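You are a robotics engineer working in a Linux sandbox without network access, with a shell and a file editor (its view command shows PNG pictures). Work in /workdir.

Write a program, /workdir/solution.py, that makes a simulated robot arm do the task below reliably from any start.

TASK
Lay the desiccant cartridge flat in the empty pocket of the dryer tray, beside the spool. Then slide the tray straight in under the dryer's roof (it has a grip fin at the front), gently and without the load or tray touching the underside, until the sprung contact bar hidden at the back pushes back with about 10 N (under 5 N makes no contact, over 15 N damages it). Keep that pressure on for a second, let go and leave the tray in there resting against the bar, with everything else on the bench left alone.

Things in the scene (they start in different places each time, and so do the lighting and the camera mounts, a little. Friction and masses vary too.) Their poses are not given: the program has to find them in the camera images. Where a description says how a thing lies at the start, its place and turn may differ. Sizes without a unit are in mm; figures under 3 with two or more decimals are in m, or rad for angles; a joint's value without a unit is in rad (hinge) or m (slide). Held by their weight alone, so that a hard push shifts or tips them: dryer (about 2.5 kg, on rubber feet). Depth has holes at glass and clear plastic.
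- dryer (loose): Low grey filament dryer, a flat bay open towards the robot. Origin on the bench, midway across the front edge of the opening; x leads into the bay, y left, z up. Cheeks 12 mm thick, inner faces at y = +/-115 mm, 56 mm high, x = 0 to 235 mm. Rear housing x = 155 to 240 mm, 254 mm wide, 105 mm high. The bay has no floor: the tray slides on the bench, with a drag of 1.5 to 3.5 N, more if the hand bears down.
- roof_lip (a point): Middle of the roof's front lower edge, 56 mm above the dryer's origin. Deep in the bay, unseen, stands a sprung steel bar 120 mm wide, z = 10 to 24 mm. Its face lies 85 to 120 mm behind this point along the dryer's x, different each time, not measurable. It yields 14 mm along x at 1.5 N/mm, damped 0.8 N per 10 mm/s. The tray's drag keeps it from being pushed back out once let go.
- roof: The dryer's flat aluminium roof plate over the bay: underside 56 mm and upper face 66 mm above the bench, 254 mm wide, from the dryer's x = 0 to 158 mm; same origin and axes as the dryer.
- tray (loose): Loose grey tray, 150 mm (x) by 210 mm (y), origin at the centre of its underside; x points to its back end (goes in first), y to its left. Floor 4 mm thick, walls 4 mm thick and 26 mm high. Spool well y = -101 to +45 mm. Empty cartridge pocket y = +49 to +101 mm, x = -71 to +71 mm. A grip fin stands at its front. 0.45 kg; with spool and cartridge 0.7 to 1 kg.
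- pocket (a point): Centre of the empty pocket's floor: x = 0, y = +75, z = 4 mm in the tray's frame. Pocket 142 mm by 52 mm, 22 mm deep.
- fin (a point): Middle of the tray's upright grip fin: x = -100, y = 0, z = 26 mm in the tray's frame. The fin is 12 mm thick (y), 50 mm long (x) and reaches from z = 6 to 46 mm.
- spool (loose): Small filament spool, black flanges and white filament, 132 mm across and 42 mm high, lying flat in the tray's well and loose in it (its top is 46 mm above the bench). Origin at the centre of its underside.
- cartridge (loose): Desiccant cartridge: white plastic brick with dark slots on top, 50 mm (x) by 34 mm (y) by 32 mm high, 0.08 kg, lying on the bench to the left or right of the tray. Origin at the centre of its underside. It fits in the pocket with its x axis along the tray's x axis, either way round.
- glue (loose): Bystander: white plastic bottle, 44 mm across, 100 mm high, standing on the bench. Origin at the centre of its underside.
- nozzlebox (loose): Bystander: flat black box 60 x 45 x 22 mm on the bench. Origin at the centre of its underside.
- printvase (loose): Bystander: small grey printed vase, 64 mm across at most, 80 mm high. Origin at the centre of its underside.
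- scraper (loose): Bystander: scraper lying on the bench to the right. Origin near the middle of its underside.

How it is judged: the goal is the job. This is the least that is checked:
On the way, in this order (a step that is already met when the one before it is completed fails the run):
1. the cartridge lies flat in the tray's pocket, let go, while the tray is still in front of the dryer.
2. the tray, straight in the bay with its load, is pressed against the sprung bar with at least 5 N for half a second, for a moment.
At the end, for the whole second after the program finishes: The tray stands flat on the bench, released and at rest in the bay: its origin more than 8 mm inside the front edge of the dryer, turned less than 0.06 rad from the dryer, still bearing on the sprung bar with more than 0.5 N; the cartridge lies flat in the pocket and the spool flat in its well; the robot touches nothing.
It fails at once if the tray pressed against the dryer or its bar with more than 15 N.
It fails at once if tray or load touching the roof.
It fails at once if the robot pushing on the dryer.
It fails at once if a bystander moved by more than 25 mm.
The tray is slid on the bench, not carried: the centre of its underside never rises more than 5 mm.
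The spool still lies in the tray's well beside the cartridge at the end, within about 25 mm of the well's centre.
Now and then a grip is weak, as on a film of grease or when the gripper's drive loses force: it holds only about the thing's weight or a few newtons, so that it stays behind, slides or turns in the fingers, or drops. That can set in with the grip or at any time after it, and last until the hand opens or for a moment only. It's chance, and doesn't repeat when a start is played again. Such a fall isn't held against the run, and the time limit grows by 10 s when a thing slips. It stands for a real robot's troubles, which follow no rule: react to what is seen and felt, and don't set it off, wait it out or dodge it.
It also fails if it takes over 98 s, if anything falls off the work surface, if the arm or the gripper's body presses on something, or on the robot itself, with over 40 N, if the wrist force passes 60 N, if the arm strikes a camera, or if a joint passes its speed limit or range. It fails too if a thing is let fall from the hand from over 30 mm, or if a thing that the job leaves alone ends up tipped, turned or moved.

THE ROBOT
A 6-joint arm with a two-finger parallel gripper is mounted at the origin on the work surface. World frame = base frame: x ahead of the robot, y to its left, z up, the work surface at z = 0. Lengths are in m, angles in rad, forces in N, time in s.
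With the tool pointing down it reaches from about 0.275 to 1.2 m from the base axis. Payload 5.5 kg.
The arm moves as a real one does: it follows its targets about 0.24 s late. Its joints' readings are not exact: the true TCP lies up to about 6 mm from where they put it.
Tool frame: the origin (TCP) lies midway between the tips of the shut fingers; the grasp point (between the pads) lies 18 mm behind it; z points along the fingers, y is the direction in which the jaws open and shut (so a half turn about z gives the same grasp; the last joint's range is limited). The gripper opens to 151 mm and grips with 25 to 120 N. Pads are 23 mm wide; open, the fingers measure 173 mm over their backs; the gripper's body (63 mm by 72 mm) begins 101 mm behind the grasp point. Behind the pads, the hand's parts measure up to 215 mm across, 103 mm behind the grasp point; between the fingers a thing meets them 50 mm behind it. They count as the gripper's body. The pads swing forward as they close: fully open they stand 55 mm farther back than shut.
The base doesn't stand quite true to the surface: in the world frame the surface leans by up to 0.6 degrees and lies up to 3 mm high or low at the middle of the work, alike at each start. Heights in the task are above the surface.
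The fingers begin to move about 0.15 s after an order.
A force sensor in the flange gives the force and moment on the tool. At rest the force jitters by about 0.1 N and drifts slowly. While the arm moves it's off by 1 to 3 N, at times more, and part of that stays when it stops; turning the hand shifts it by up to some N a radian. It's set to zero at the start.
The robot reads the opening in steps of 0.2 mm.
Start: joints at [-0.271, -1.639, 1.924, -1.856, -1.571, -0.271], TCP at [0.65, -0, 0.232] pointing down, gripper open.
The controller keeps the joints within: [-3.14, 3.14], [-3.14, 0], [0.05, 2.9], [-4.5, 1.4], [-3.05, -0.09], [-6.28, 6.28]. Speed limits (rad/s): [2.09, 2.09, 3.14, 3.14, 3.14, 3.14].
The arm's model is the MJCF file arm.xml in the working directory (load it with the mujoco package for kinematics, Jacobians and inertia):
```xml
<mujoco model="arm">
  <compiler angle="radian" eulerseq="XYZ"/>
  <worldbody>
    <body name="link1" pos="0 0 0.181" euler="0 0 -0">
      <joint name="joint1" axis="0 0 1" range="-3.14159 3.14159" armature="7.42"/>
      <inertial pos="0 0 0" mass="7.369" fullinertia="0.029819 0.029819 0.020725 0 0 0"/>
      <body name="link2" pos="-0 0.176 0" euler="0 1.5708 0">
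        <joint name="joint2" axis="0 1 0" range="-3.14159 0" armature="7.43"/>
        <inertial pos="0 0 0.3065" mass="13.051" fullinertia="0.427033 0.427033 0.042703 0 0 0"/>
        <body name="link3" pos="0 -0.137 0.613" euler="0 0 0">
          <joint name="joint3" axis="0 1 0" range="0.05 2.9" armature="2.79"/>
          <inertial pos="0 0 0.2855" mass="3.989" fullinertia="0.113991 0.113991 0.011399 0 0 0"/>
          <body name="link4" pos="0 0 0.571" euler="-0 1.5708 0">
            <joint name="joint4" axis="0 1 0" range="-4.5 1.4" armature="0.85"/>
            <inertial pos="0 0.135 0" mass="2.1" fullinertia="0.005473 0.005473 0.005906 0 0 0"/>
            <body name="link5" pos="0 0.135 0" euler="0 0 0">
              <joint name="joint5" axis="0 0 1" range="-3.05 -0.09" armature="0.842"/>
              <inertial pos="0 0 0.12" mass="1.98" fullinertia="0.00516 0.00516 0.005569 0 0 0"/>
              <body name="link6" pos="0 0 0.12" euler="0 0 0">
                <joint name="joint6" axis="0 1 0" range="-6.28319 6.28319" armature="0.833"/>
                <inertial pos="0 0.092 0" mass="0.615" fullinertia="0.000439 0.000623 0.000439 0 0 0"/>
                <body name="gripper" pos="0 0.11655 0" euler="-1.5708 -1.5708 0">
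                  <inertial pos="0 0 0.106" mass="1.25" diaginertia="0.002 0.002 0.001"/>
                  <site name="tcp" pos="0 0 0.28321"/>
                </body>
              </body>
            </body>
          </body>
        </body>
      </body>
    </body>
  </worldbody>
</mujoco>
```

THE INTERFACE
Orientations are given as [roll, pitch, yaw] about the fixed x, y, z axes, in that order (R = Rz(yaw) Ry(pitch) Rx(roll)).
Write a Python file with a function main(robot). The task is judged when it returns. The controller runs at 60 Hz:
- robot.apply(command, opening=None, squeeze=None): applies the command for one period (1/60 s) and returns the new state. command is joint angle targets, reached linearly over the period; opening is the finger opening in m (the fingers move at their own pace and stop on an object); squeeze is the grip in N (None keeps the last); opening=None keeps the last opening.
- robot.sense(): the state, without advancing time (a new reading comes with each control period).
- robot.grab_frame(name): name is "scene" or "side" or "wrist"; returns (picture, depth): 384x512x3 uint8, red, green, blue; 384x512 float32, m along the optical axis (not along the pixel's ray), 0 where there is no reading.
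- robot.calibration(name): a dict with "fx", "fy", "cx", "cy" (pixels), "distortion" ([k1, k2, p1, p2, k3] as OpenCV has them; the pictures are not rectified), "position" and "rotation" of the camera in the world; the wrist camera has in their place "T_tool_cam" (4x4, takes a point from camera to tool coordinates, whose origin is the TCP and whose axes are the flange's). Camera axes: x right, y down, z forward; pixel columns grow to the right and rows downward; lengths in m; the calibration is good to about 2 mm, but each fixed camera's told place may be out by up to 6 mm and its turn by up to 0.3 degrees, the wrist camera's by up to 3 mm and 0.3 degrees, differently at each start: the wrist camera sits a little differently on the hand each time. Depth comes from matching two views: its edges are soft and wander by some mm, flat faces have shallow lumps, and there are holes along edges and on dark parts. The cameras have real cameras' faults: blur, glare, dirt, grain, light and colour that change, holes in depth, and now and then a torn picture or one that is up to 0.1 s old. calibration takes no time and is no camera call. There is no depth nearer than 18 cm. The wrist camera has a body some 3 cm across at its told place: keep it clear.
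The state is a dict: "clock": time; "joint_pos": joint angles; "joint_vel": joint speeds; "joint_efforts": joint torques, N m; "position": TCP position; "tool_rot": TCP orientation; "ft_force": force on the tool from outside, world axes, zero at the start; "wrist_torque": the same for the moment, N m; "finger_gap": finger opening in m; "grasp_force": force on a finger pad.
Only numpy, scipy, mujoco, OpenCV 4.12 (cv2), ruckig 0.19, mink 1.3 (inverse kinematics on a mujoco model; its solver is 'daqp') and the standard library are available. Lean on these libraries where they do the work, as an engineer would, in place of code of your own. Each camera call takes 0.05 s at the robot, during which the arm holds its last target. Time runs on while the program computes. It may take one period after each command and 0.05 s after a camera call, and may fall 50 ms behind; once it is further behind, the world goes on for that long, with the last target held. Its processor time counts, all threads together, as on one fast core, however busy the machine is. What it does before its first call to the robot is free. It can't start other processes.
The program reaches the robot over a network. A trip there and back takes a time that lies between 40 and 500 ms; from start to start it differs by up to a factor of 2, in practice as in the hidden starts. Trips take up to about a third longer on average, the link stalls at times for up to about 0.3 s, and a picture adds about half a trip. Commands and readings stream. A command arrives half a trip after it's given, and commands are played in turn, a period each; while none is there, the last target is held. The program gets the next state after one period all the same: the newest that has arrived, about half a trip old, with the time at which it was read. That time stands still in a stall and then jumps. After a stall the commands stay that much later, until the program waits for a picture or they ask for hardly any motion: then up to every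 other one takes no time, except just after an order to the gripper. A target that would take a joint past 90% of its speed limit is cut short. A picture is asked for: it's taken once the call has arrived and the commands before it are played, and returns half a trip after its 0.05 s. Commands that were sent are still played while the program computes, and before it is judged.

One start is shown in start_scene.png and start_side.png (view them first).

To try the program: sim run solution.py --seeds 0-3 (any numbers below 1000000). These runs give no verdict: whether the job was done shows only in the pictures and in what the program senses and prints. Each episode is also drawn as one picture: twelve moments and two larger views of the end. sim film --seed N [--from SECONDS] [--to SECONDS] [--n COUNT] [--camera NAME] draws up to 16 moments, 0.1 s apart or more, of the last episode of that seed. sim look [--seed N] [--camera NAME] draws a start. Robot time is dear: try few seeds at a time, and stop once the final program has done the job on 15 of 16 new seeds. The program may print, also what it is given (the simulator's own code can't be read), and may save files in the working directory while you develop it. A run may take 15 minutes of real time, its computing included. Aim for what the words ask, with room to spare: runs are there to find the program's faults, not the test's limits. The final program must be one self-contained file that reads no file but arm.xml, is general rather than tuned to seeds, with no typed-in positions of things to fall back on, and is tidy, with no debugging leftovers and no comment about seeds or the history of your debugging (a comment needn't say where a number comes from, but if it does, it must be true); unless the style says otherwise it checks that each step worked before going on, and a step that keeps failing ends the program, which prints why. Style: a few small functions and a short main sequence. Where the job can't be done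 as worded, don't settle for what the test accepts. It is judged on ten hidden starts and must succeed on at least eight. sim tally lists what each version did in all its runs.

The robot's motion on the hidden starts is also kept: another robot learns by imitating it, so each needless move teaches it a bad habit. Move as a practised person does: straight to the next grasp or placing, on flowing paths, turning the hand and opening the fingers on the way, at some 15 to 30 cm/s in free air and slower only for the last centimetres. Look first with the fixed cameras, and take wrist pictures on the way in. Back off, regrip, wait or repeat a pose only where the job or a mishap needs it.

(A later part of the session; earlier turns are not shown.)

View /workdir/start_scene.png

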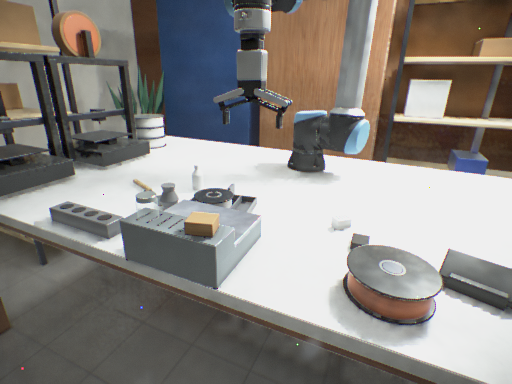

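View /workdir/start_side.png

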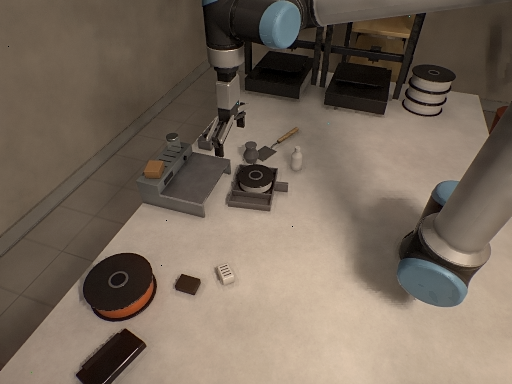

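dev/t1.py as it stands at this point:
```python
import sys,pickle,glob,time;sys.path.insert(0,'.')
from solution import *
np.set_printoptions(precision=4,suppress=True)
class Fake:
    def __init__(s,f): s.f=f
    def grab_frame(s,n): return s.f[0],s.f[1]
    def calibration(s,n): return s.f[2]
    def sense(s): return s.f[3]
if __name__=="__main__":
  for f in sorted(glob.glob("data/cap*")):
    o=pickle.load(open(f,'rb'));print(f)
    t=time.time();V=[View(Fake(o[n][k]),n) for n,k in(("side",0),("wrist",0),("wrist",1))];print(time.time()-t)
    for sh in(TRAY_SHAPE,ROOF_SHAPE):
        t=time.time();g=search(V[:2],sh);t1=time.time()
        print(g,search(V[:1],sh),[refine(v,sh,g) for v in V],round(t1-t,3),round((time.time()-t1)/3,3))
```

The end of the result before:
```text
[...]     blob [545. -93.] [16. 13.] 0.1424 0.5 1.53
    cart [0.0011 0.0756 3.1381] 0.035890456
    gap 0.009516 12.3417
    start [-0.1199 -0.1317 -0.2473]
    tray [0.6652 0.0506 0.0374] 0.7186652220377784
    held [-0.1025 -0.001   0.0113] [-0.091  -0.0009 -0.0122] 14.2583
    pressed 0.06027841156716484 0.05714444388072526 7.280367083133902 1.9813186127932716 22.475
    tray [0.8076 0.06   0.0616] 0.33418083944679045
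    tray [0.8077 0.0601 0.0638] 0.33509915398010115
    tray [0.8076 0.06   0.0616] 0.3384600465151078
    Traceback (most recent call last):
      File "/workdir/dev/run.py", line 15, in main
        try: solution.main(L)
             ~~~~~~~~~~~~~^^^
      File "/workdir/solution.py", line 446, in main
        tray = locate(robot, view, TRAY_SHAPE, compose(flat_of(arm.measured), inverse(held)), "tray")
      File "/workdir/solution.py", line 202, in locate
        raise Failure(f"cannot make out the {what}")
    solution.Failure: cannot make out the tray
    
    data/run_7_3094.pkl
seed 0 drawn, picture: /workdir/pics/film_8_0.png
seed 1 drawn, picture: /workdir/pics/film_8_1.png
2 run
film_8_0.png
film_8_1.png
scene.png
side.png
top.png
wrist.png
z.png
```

```bash
cd /workdir; cat > dev/plot.py <<'E'
import sys,pickle,cv2,numpy as np
S,F=pickle.load(open(sys.argv[1],'rb'))
t0,t1=(float(sys.argv[2]),float(sys.argv[3])) if len(sys.argv)>2 else (0,999)
S=[s for s in S if t0<=s[2]['clock']<=t1]
g=lambda k:np.array([s[2][k] for s in S])
t=g('clock');P=g('position')
v=np.r_[0,np.linalg.norm(np.diff(P,axis=0),axis=1)/np.maximum(np.diff(t),1e-3)]
panels=[('F',g('ft_force')),('M',g('wrist_torque')),('x y-mean',(P-P[0]*[1,1,0])*1000),('gap/gf',np.c_[g('finger_gap')*1000,g('grasp_force')]),('speed',v[:,None])]
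W,H=1800,230;out=[]
for n,Y in panels:
    h=H*2 if n=='F' else H-50
    im=np.full((h,W,3),255,np.uint8);lo,hi=Y.min(),Y.max()+1e-6
    X=(60+(t-t[0])/(t[-1]-t[0])*(W-70)).astype(int)
    st=10**np.floor(np.log10((hi-lo)/2));st*=2 if (hi-lo)/st>(20 if n=='F' else 8) else 1
    fy=lambda y:(h-10-(y-lo)/(hi-lo)*(h-20)).astype(int)
    for y in np.arange(np.ceil(lo/st)*st,hi,st):
        cv2.line(im,(60,fy(y)),(W,fy(y)),(225,)*3);cv2.putText(im,'%.3g'%y,(2,fy(y)+4),0,.4,(0,0,0))
    for s in range(int(t[0])+1,int(t[-1])+1):
        x=int(np.interp(s,t,X));cv2.line(im,(x,0),(x,h),(225,)*3);cv2.putText(im,str(s),(x,h-2),0,.4,(0,0,0))
    for k in range(Y.shape[1]): cv2.polylines(im,[np.c_[X,fy(Y[:,k])]],False,[(0,0,255),(0,160,0),(255,0,0)][k])
    cv2.putText(im,n,(70,15),0,.5,(0,0,0));out.append(im)
cv2.imwrite(sys.argv[4] if len(sys.argv)>4 else 'pics/plot.png',np.vstack(out))
E
cat > dev/frames.py <<'E'
from t1 import *
S,F=pickle.load(open(sys.argv[1],'rb'));o=[]
for n,f in F[:12]:
    v=View(Fake(f),n);h=cv2.applyColorMap(np.clip(np.nan_to_num(v.height+.005)/.11*255,0,255).astype(np.uint8),cv2.COLORMAP_TURBO);h[np.isnan(v.height)]=0
    print(n,f[3]['clock'],f[3]['position'],v.plane,v.bench(f[3]['position'][:2]))
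    o.append(np.hstack([f[0][...,::-1],h]))
if len(o)%2:o.append(o[0]*0)
cv2.imwrite('pics/frames.png',np.vstack([np.hstack(o[i:i+2]) for i in range(0,len(o),2)]))
E
python dev/plot.py data/run_6* 0 99 pics/p0.png; python dev/plot.py data/run_7* 0 99 pics/p1.png; python dev/frames.py data/run_6*
```

View /workdir/pics/p0.png

View /workdir/pics/p1.png

View /workdir/pics/frames.png

View /workdir/pics/film_8_1.png

```text
side 0.1583 [ 0.65  -0.     0.232] [-0.0051 -0.0024 -0.0032] -0.0065457515634167514
wrist 0.3917 [ 0.65  -0.     0.232] [ 0.0048 -0.004  -0.0013] 0.0018404694110255968
wrist 3.2 [ 0.5191 -0.3642  0.0901] [ 0.0067 -0.0082 -0.0024] 0.004038777238410114
wrist 7.2 [0.5678 0.0159 0.0821] [ 0.01   -0.0058 -0.0034] 0.002147242793813578
wrist 11.4 [ 0.4655 -0.0586  0.085 ] [ 0.0037 -0.0053  0.0003] 0.0023597274220427465
wrist 14.5333 [ 0.5536 -0.0128  0.0186] [ 0.0048 -0.0038 -0.0005] 0.0022510767859311898
wrist 24.6833 [ 0.6865 -0.0344  0.098 ] [ 0.0052 -0.0038 -0.0008] 0.002860135347415203
wrist 24.875 [ 0.6865 -0.0344  0.0983] [ 0.0054 -0.0038 -0.0013] 0.0025557221391701484
wrist 25.0667 [ 0.6865 -0.0344  0.0983] [ 0.0055 -0.0039 -0.0014] 0.002483583476304228
wrist 25.2667 [ 0.6865 -0.0344  0.0983] [ 0.0054 -0.0039 -0.0014] 0.0024642910370811528
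```

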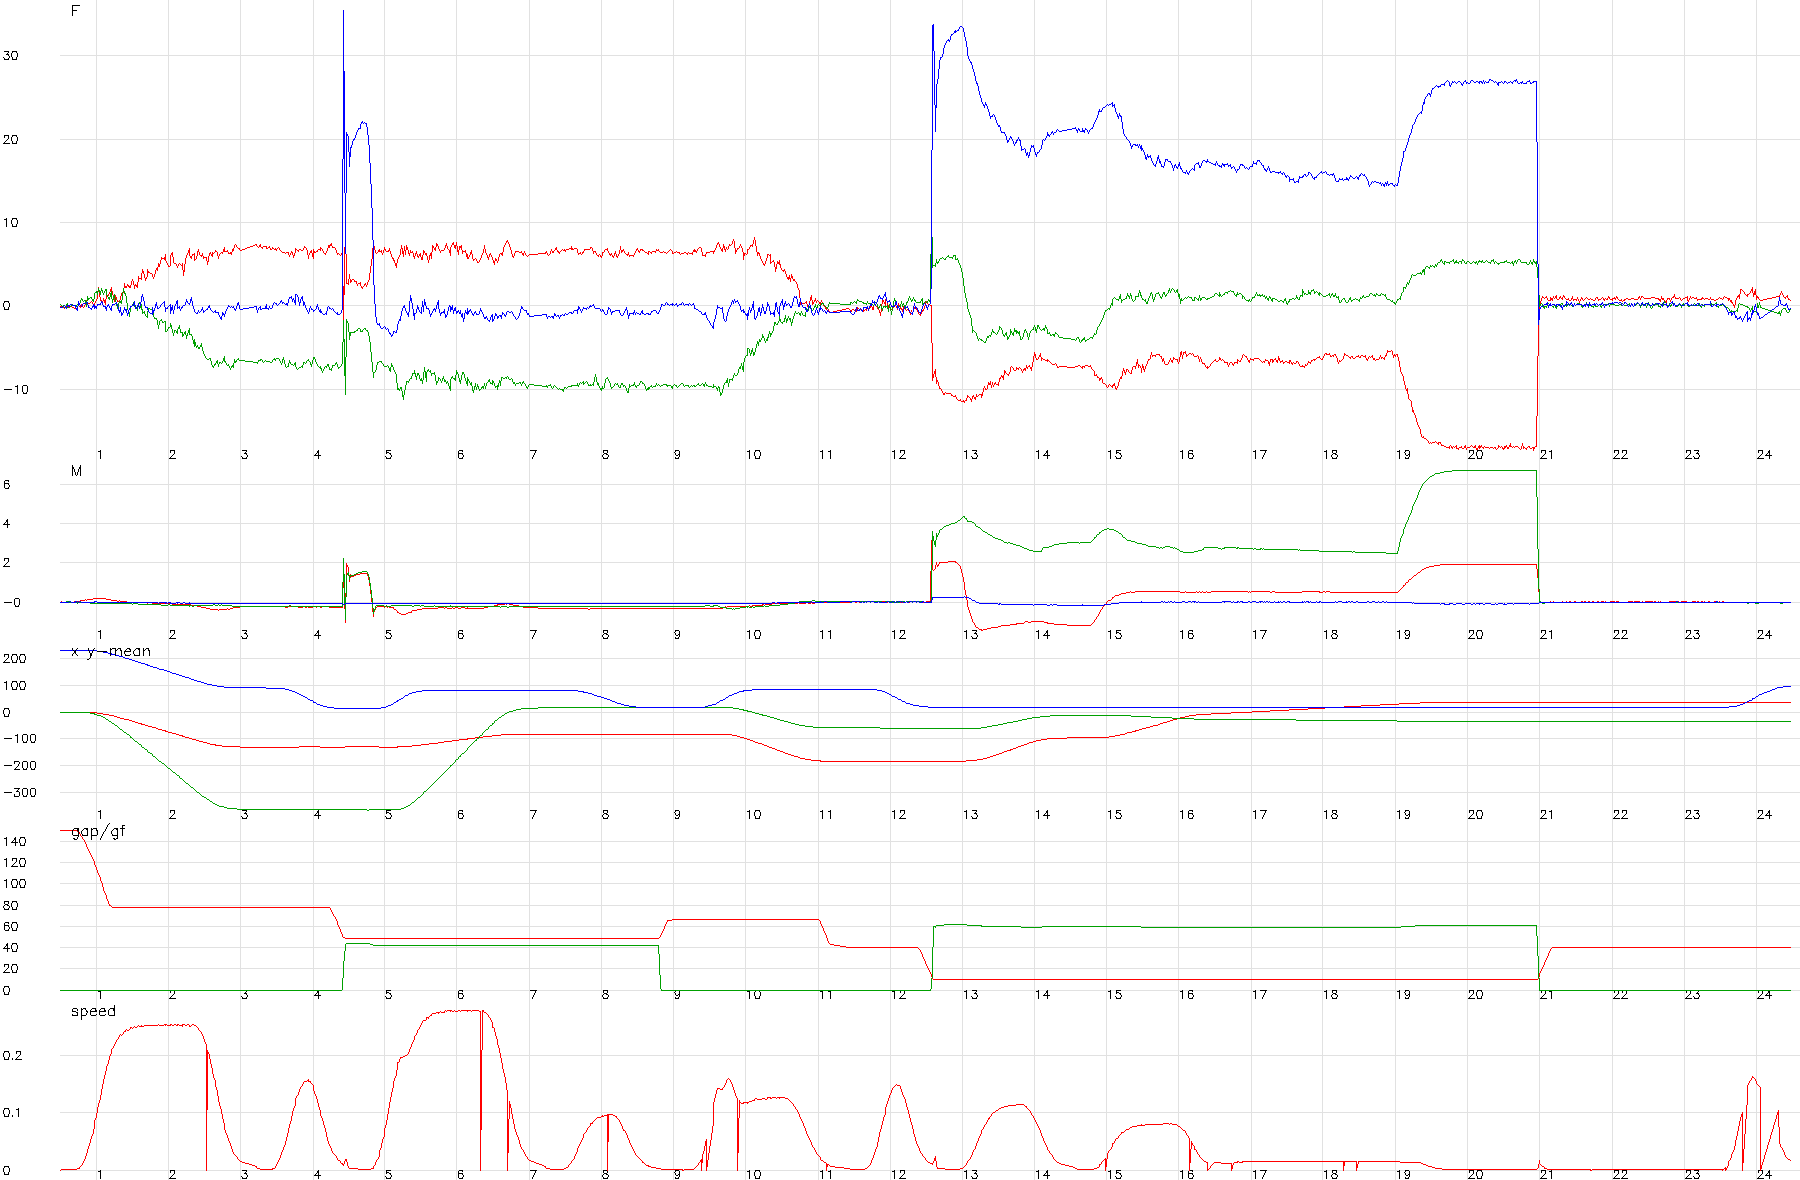

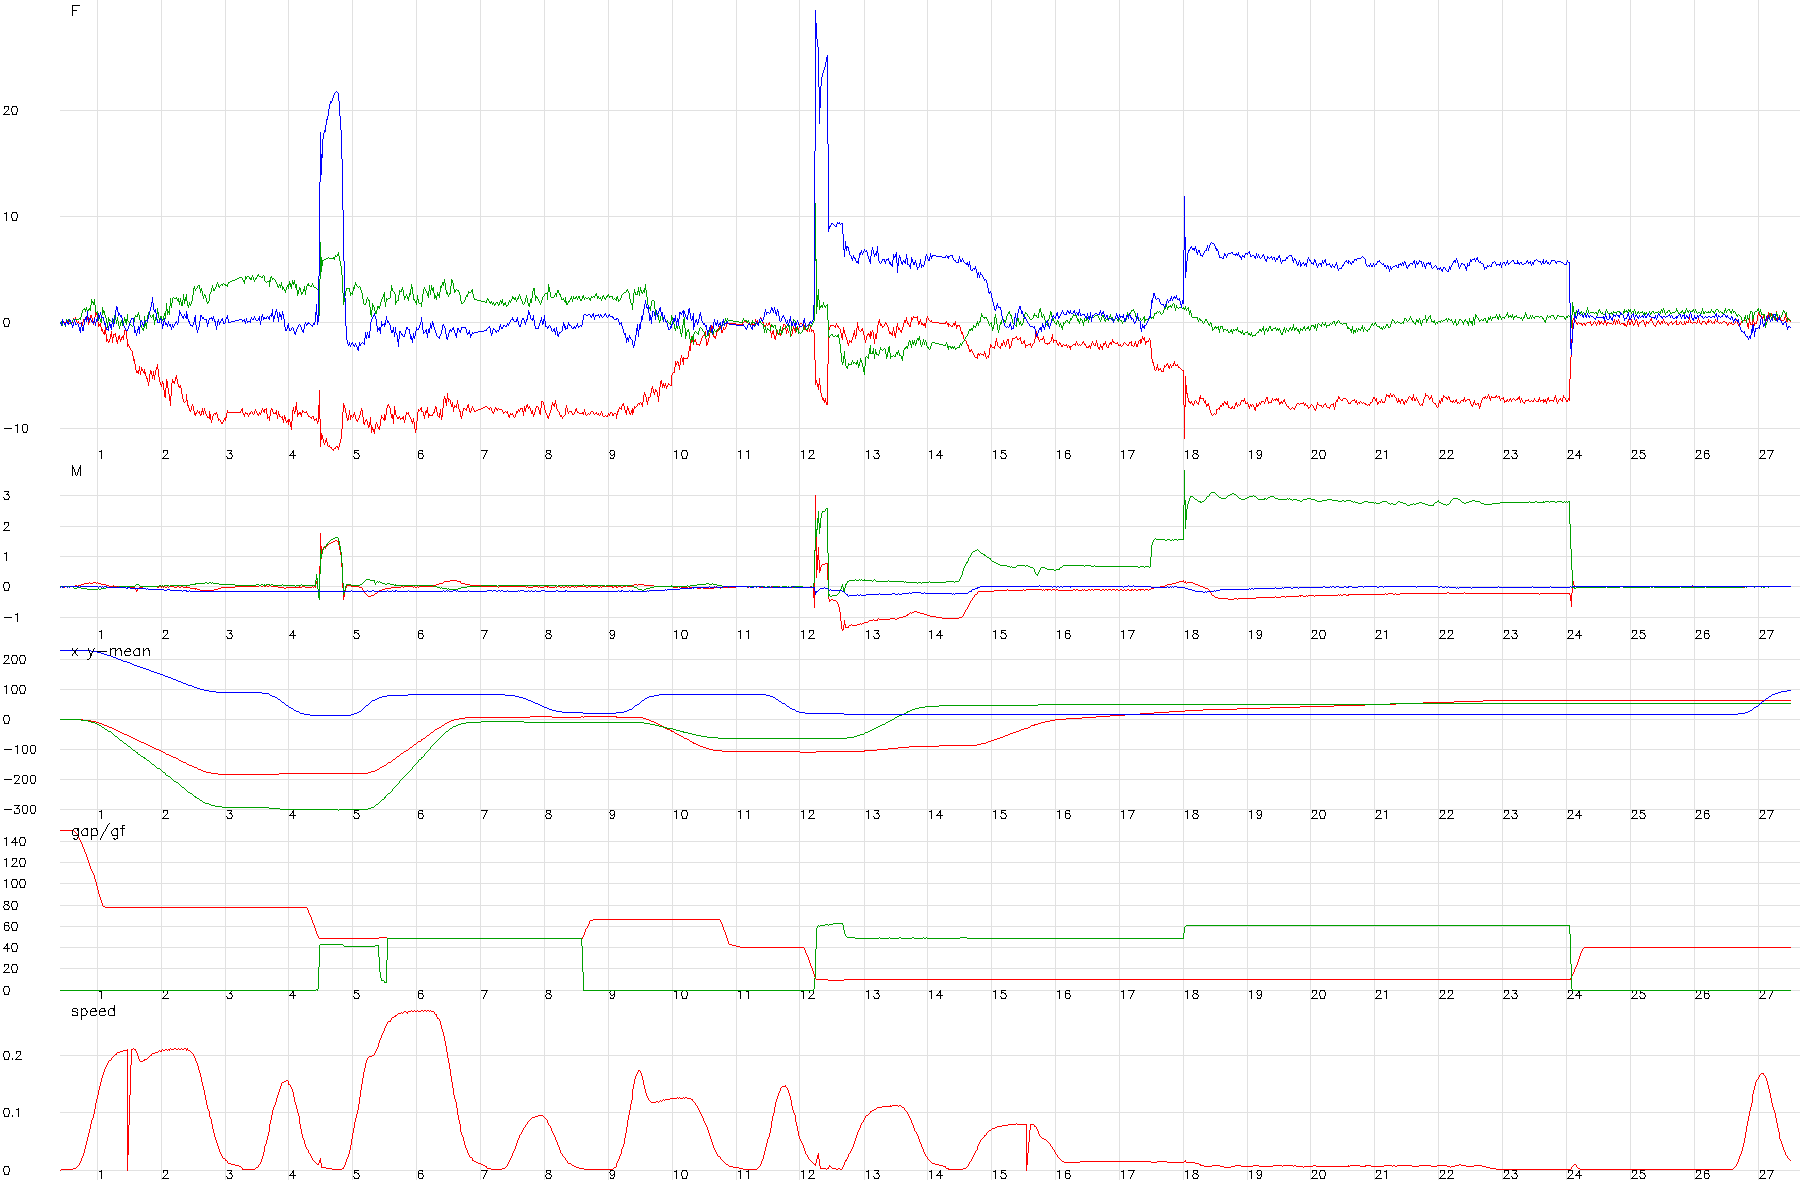

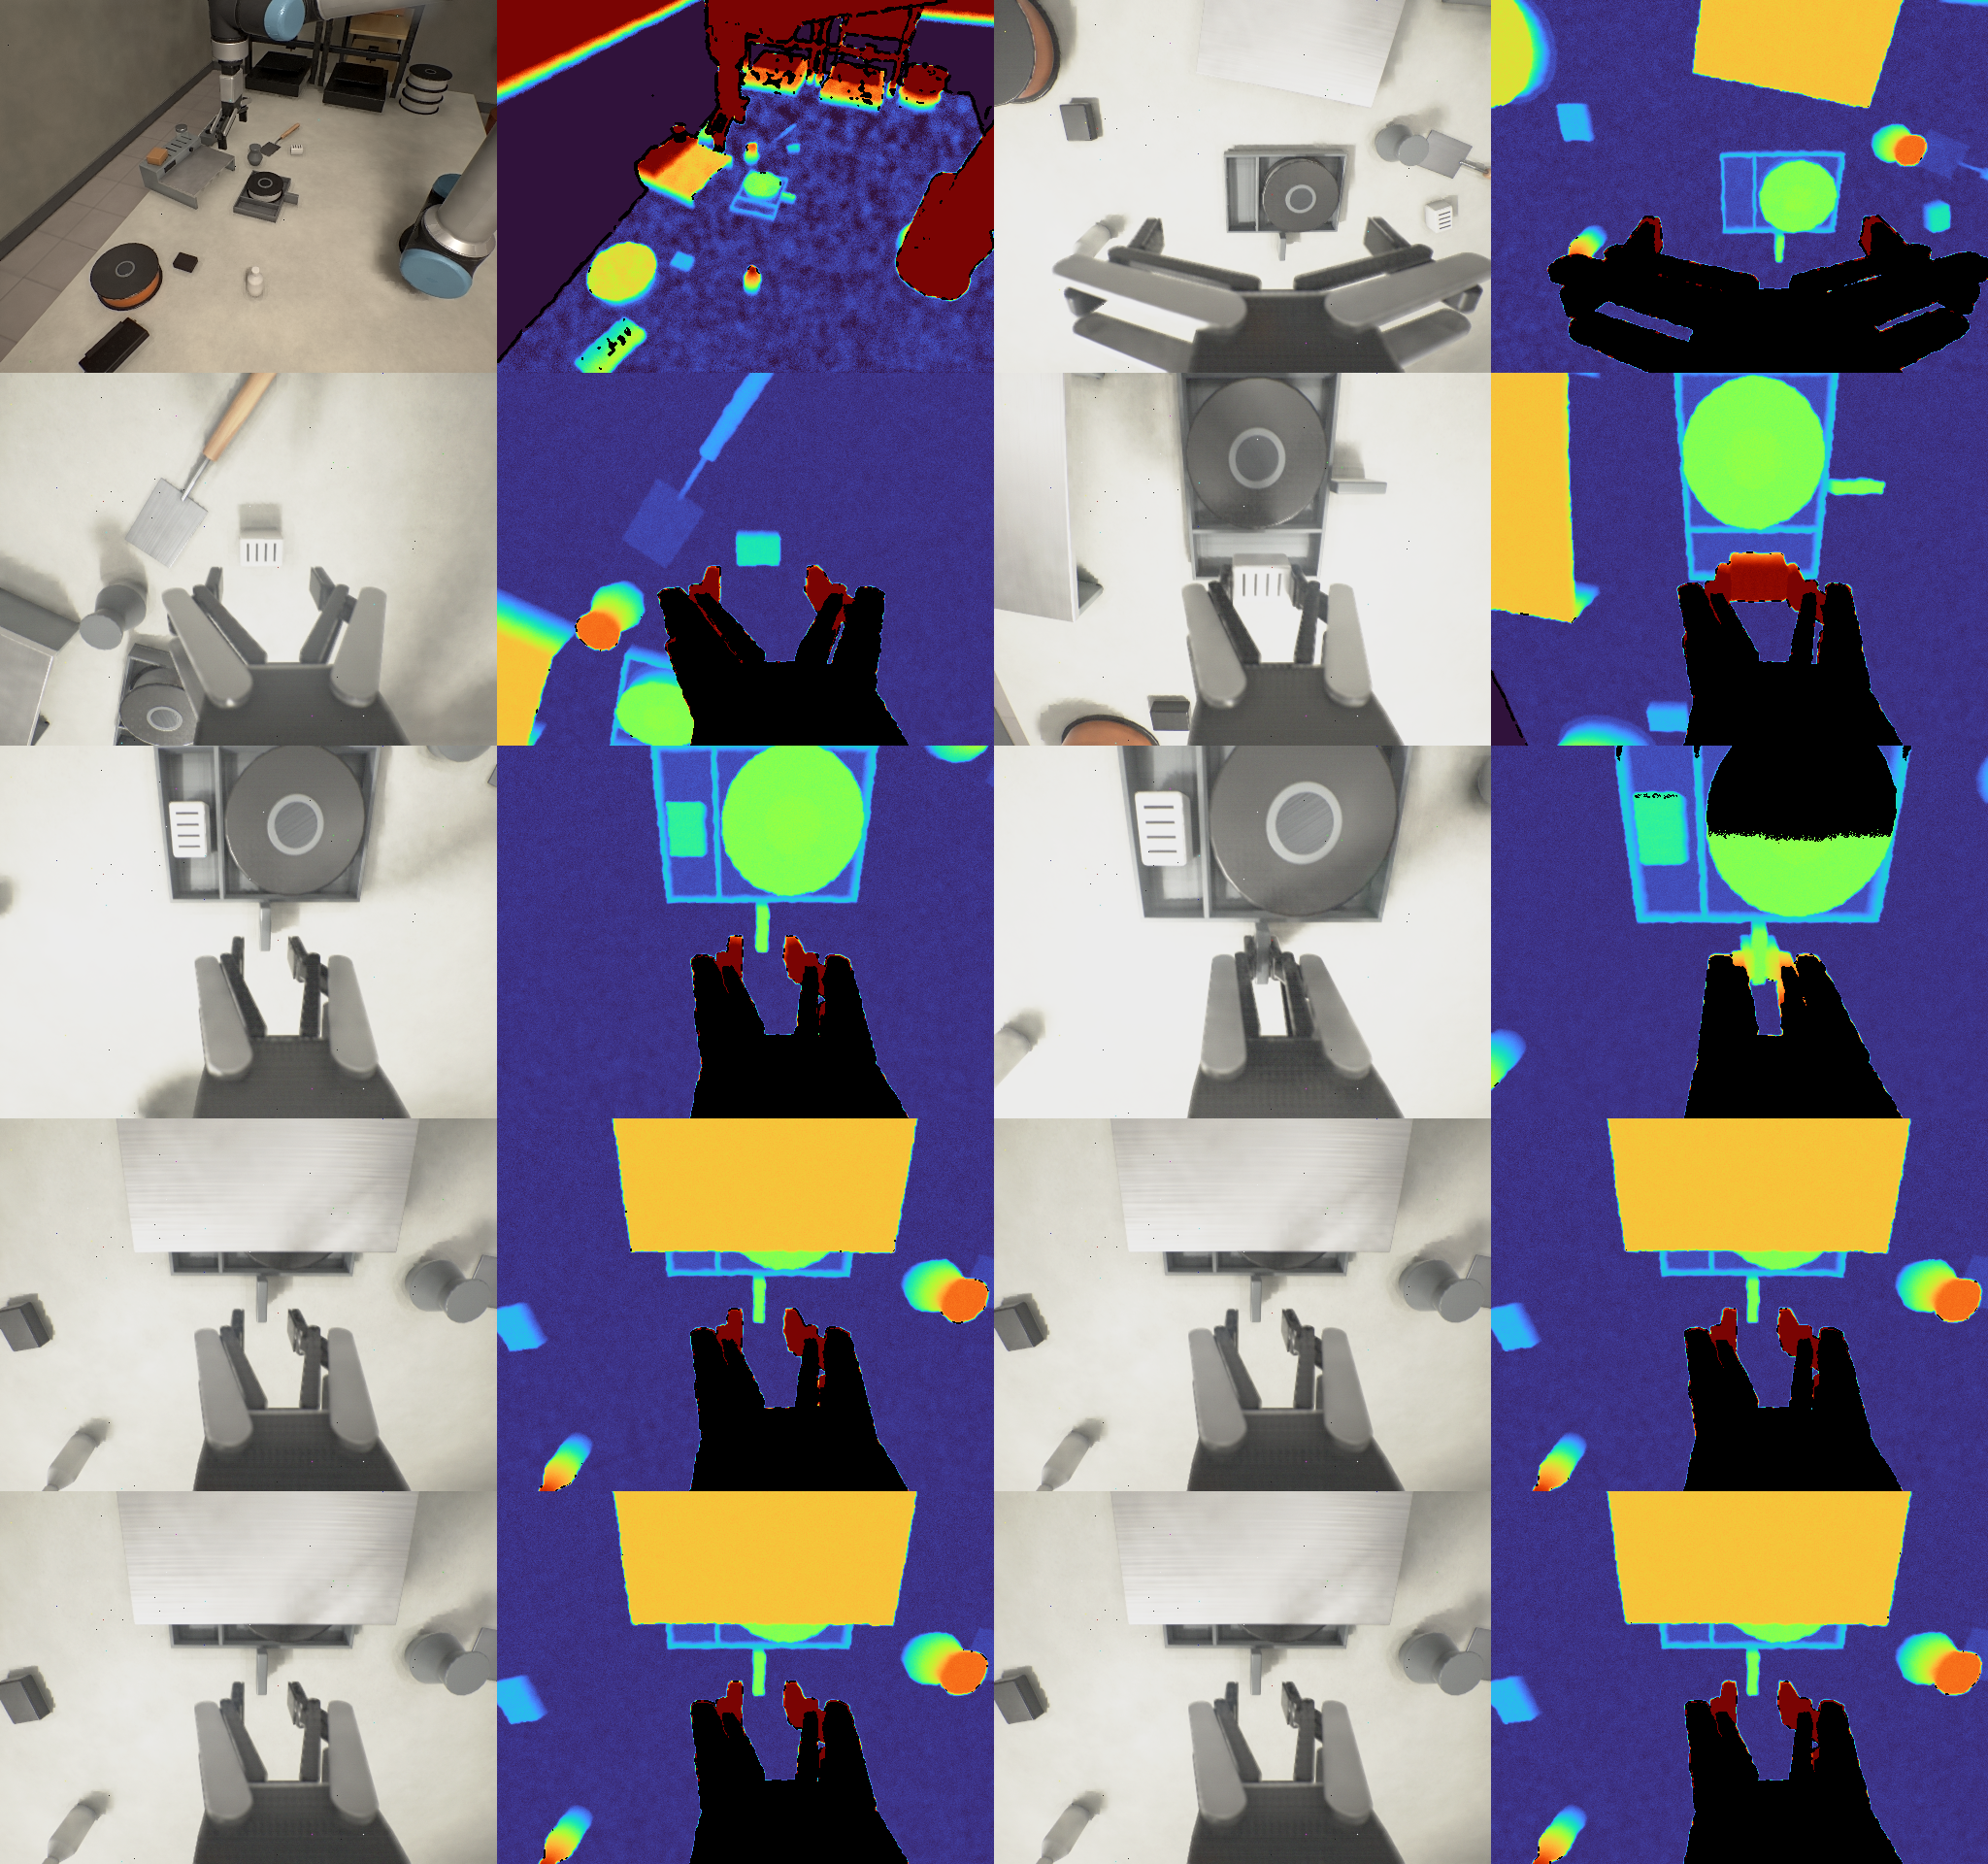

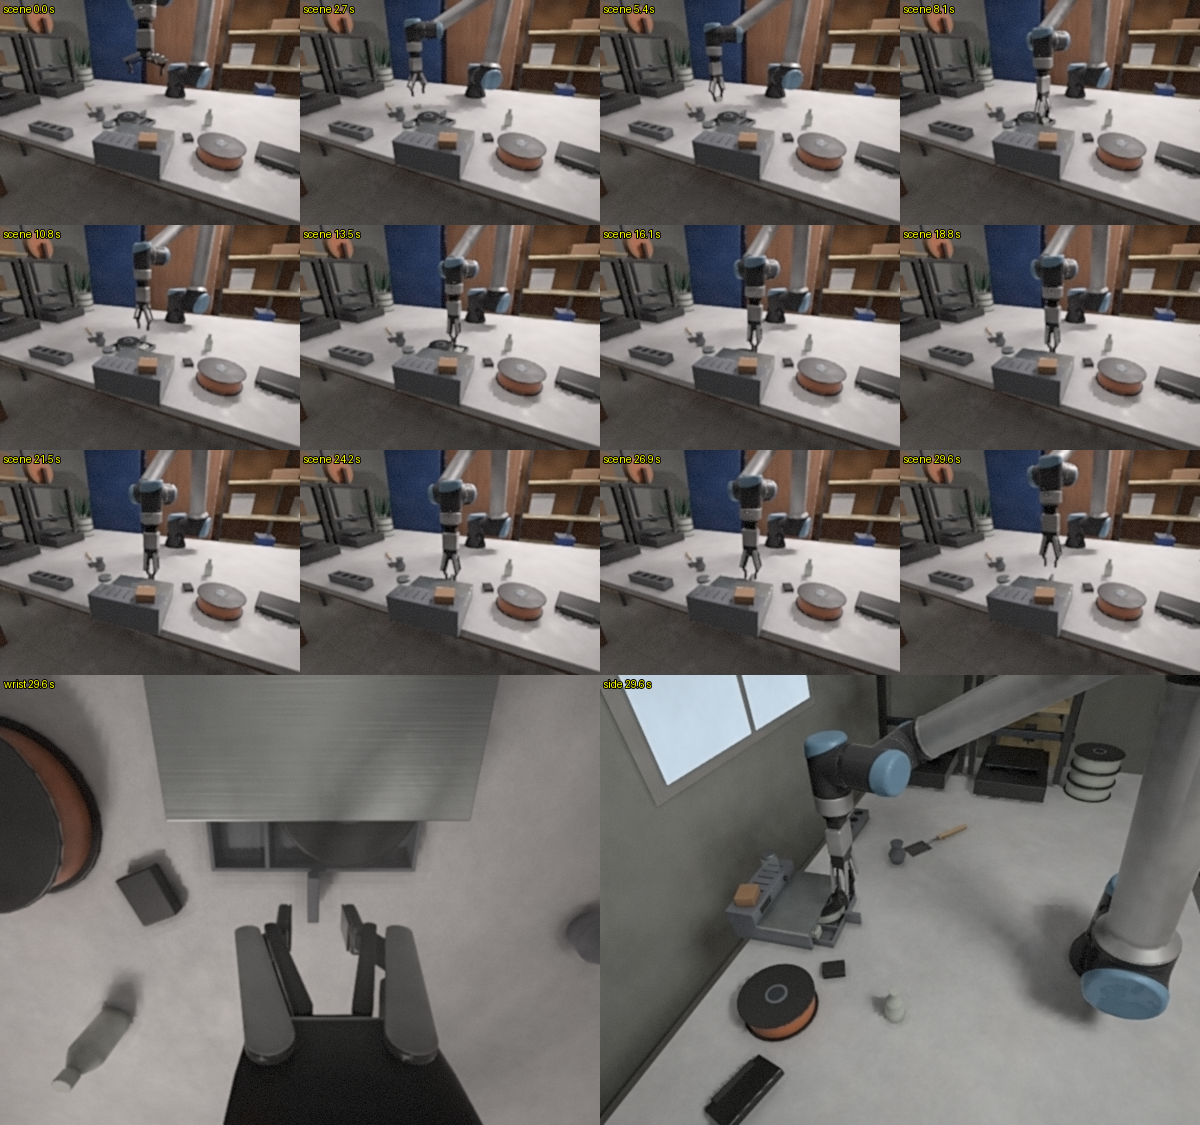

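```bash
cd /workdir; python dev/plot.py data/run_7* 11.8 25 pics/p1.png; cat > dev/t3.py <<'E'
from t1 import *
import sys
for fn in sys.argv[1:]:
    S,F=pickle.load(open(fn,'rb'))
    v0=View(Fake(F[1][1]),'wrist');d0=refine(v0,ROOF_SHAPE,search([v0],ROOF_SHAPE))[0]
    v=View(Fake(F[-1][1]),'wrist');d,m=refine(v,ROOF_SHAPE,d0);print(d0,d,m)
    P=v.points.reshape(-1,3);h=v.height.ravel();xy=place(inverse(d),P[:,:2])
    k=(abs(xy[:,1])<.02)&(abs(h-.046)<.003)&(xy[:,0]<-.003);print('fin end',np.percentile(xy[k,0],[.5,2]))
    k=(abs(xy[:,1]-.075)<.015)&(abs(h-.026)<.004)&(xy[:,0]<-.003);print('wall',np.median(xy[k,0]), 'hand',relative(d,np.r_[F[-1][1][3]['position'][:2],0]))
S,F=pickle.load(open(sys.argv[-1],'rb'))
for q,o,s in S:
    if 17.3<s['clock']<18.3: print(round(s['clock'],3),s['position']*1000,s['ft_force'],s['wrist_torque'],s['finger_gap'],round(s['grasp_force'],1))
E
python dev/t3.py data/run_6* data/run_7*
```

View /workdir/pics/p1.png

```text
[ 0.7439 -0.0466 -0.1789] [ 0.743  -0.0465 -0.1831] 0.957175457643138
fin end [-0.0835 -0.0819]
wall -0.033123274205921316 hand [-0.0578  0.0017  0.1831]
[0.7561 0.0561 0.0496] [0.7872 0.0574 0.0614] 0.9405450289222327
fin end [-0.1011 -0.0965]
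wall -0.05286882802271087 hand [-0.0734  0.0001 -0.0614]
17.317 [669.44    50.8302  18.095 ] [-1.6153  0.3283  0.0906] [-0.101   0.6686  0.0229] 0.010065000000000001 48.3
17.325 [669.5653  50.8349  18.0962] [-1.948   0.3764 -0.2577] [-0.109   0.6641  0.0231] 0.010065000000000001 48.3
17.342 [669.8119  50.8488  18.0948] [-1.8202  0.1663 -0.8172] [-0.1005  0.6636  0.0102] 0.010065000000000001 48.3
17.358 [670.0605  50.8598  18.0945] [-1.3209  0.2739 -0.1254] [-0.0794  0.6586  0.0017] 0.010065000000000001 48.3
17.383 [670.4357  50.8792  18.097 ] [-1.6355  0.6174 -0.5098] [-0.1076  0.654   0.0264] 0.010065000000000001 48.3
17.392 [670.5607  50.8836  18.0975] [-1.4329  0.0434 -0.2284] [-0.1045  0.6452  0.0208] 0.010065000000000001 48.3
17.408 [670.8099  50.8994  18.098 ] [-2.024   0.3051 -0.2364] [-0.0921  0.6738  0.0054] 0.010065000000000001 48.3
17.425 [671.0603  50.9117  18.1   ] [-1.81    0.2731 -0.1463] [-0.0995  0.6757  0.0205] 0.010065000000000001 48.3
17.442 [671.3086  50.9245  18.102 ] [-1.7532  0.3326  0.2123] [-0.1137  0.6564  0.0137] 0.010065000000000001 48.3
17.458 [671.556   50.9358  18.0962] [-1.5051  0.4403  0.5981] [-0.0929  0.6481  0.0114] 0.010065000000000001 48.3
17.475 [671.8069  50.9479  18.0994] [-1.6567  0.6686  0.4548] [-0.088   0.6619  0.0148] 0.010065000000000001 48.3
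17.492 [672.0394  50.9626  18.0953] [-3.054   0.4281  2.1188] [-0.0542  1.2904 -0.0079] 0.010065000000000001 48.5
17.508 [672.2603  50.9751  18.0961] [-3.707   0.4627  1.884 ] [-0.0389  1.4295 -0.0105] 0.010065000000000001 48.5
17.525 [672.4845  50.9922  18.0951] [-3.7533  0.4249  2.7708] [-0.0381  1.5115 -0.0223] 0.010065000000000001 48.6
17.542 [672.7091  51.008   18.0898] [-4.3601  0.8993  2.7862] [-0.0222  1.5711 -0.0263] 0.010065000000000001 48.6
17.558 [672.9381  51.0262  18.0884] [-4.4991  0.8608  2.3708] [-0.0166  1.5818 -0.0238] 0.010065000000000001 48.6
17.575 [673.1694  51.042   18.0816] [-4.4033  0.8873  2.2091] [-0.0106  1.5582 -0.0269] 0.010065000000000001 48.6
17.592 [673.4051  51.0628  18.0799] [-3.919   1.0447  2.3011] [-0.0234  1.5537 -0.0263] 0.010065000000000001 48.7
17.608 [673.6463  51.0746  18.0753] [-4.542   0.9916  2.2847] [-0.0035  1.5458 -0.0221] 0.010065000000000001 48.7
17.625 [673.8867  51.089   18.0698] [-4.4482  1.0727  2.1781] [-0.0122  1.5495 -0.0167] 0.010065000000000001 48.7
17.642 [674.1296  51.1035  18.0648] [-4.2841  0.9265  1.8317] [ 0.0076  1.5557 -0.0049] 0.010065000000000001 48.6
17.658 [674.372   51.1197  18.0614] [-4.5922  0.8222  1.719 ] [ 0.0157  1.5542 -0.0194] 0.010065000000000001 48.6
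17.683 [674.7367  51.144   18.0568] [-4.6048  0.9384  1.6783] [ 0.0253  1.5617 -0.0253] 0.010065000000000001 48.6
17.692 [674.8618  51.1484  18.0569] [-3.9977  1.3553  1.4672] [ 0.0301  1.5526 -0.0276] 0.010065000000000001 48.6
17.708 [675.1019  51.166   18.055 ] [-4.1551  1.355   1.5026] [ 0.0339  1.5374 -0.0066] 0.010065000000000001 48.6
17.725 [675.337   51.1782  18.0528] [-4.0275  1.8428  1.9132] [ 0.0549  1.5347 -0.0069] 0.010065000000000001 48.6
17.75 [675.6752  51.1999  18.0535] [-3.8851  1.2396  2.2305] [ 0.0691  1.5438 -0.    ] 0.010065000000000001 48.6
17.758 [675.7817  51.2049  18.0519] [-4.1151  1.5238  1.9258] [ 0.0707  1.5453 -0.0051] 0.010065000000000001 48.6
17.775 [675.9978  51.2182  18.0537] [-4.2841  1.5076  2.1301] [ 0.0755  1.5579 -0.0031] 0.010065000000000001 48.6
17.792 [676.2118  51.2293  18.0545] [-3.9708  1.5876  2.1165] [ 0.0706  1.541  -0.0018] 0.010065000000000001 48.6
17.808 [676.4195  51.2464  18.0522] [-4.208   1.4021  2.517 ] [ 0.0877  1.5388 -0.0039] 0.010065000000000001 48.6
17.825 [676.6337  51.2595  18.0516] [-4.0659  1.7379  2.1062] [0.1016 1.5507 0.0058] 0.010065000000000001 48.6
17.842 [676.8433  51.2732  18.0516] [-4.022   1.8545  2.3496] [ 0.106   1.5411 -0.0097] 0.010065000000000001 48.6
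17.858 [677.0567  51.2843  18.0502] [-3.6342  1.7297  2.4813] [ 0.1065  1.5426 -0.0018] 0.010065000000000001 48.6
17.875 [677.2711  51.2991  18.0511] [-4.007   1.1469  2.257 ] [0.1279 1.5479 0.0005] 0.010065000000000001 48.6
17.892 [677.4869  51.3095  18.0503] [-4.0303  1.64    2.544 ] [0.1401 1.5512 0.0045] 0.010065000000000001 48.6
17.908 [677.7044  51.3243  18.048 ] [-3.9789  1.4111  2.2063] [ 0.1443  1.5408 -0.0067] 0.010065000000000001 48.6
17.925 [677.9283  51.3401  18.0504] [-4.2212  1.3476  2.2031] [ 0.1472  1.5584 -0.0126] 0.010065000000000001 48.6
17.942 [678.1506  51.3535  18.0516] [-4.1818  1.4207  2.3042] [ 0.1669  1.5549 -0.0263] 0.010065000000000001 48.6
17.958 [678.3779  51.3685  18.0515] [-4.4172  1.5707  1.4397] [ 0.1666  1.5557 -0.0042] 0.010065000000000001 48.6
17.975 [678.6051  51.3829  18.0523] [-4.5045  1.3738  2.1451] [ 0.193   1.564  -0.0147] 0.010065000000000001 48.6
17.992 [678.8368  51.3943  18.0518] [-4.5079  1.4484  1.8282] [ 0.1976  1.5577 -0.0149] 0.010065000000000001 48.6
18.008 [679.072   51.4049  18.0602] [-10.968    1.2853  11.8964] [ 0.1469  3.8402 -0.0253] 0.009516 59.2
18.025 [679.345   51.4     18.1372] [-5.0345  1.5552  4.2742] [ 0.1622  1.9103 -0.0399] 0.009516 60.2
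18.05 [679.68    51.4102  18.1411] [-6.6974  1.1569  5.3217] [ 0.0979  2.4896 -0.0656] 0.009516 60.5
18.058 [679.7871  51.416   18.1386] [-6.7209  1.3659  6.2651] [ 0.1425  2.6398 -0.0658] 0.009516 60.6
18.075 [680.0014  51.4244  18.1385] [-7.4344  1.4573  6.7884] [ 0.1298  2.7676 -0.0839] 0.009516 60.6
18.092 [680.2171  51.4337  18.1381] [-7.4162  0.7791  6.8216] [ 0.1465  2.8734 -0.0813] 0.009516 60.7
18.108 [680.4333  51.4478  18.1382] [-7.6103  1.1799  7.0724] [ 0.151   2.9673 -0.089 ] 0.009516 60.8
18.117 [680.5381  51.4551  18.1391] [-7.4416  0.6962  7.2179] [ 0.1423  2.9848 -0.0883] 0.009516 60.8
18.142 [680.856   51.4744  18.1385] [-7.6769  0.5263  6.8685] [ 0.1437  2.9806 -0.1054] 0.009516 60.8
18.158 [681.072   51.4835  18.1433] [-7.7875  0.5286  7.0402] [ 0.1239  2.9425 -0.1094] 0.009516 60.8
18.175 [681.2788  51.4919  18.141 ] [-7.5593  0.4949  6.8535] [ 0.1101  2.9032 -0.1119] 0.009516 60.8
18.192 [681.4813  51.5015  18.14  ] [-7.3717  0.4908  7.1538] [ 0.0833  2.8671 -0.1404] 0.009516 60.8
18.208 [681.6805  51.5098  18.144 ] [-7.5956  0.5211  6.4121] [ 0.0775  2.8403 -0.1438] 0.009516 60.7
18.225 [681.8651  51.5104  18.1433] [-7.7028  0.1397  6.769 ] [ 0.0553  2.8146 -0.1521] 0.009516 60.7
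18.242 [682.0375  51.5171  18.1451] [-7.2413  0.4103  6.7866] [ 0.0431  2.799  -0.1546] 0.009516 60.7
18.258 [682.1971  51.5215  18.1458] [-6.8541  0.2626  6.4455] [ 0.02    2.7922 -0.1527] 0.009516 60.7
18.267 [682.2686  51.5207  18.1446] [-7.1106  0.2054  6.3213] [ 0.0272  2.7859 -0.1607] 0.009516 60.7
18.292 [682.4689  51.5253  18.1433] [-7.1731  0.1359  6.2168] [ 0.0049  2.8056 -0.1648] 0.009516 60.7
```

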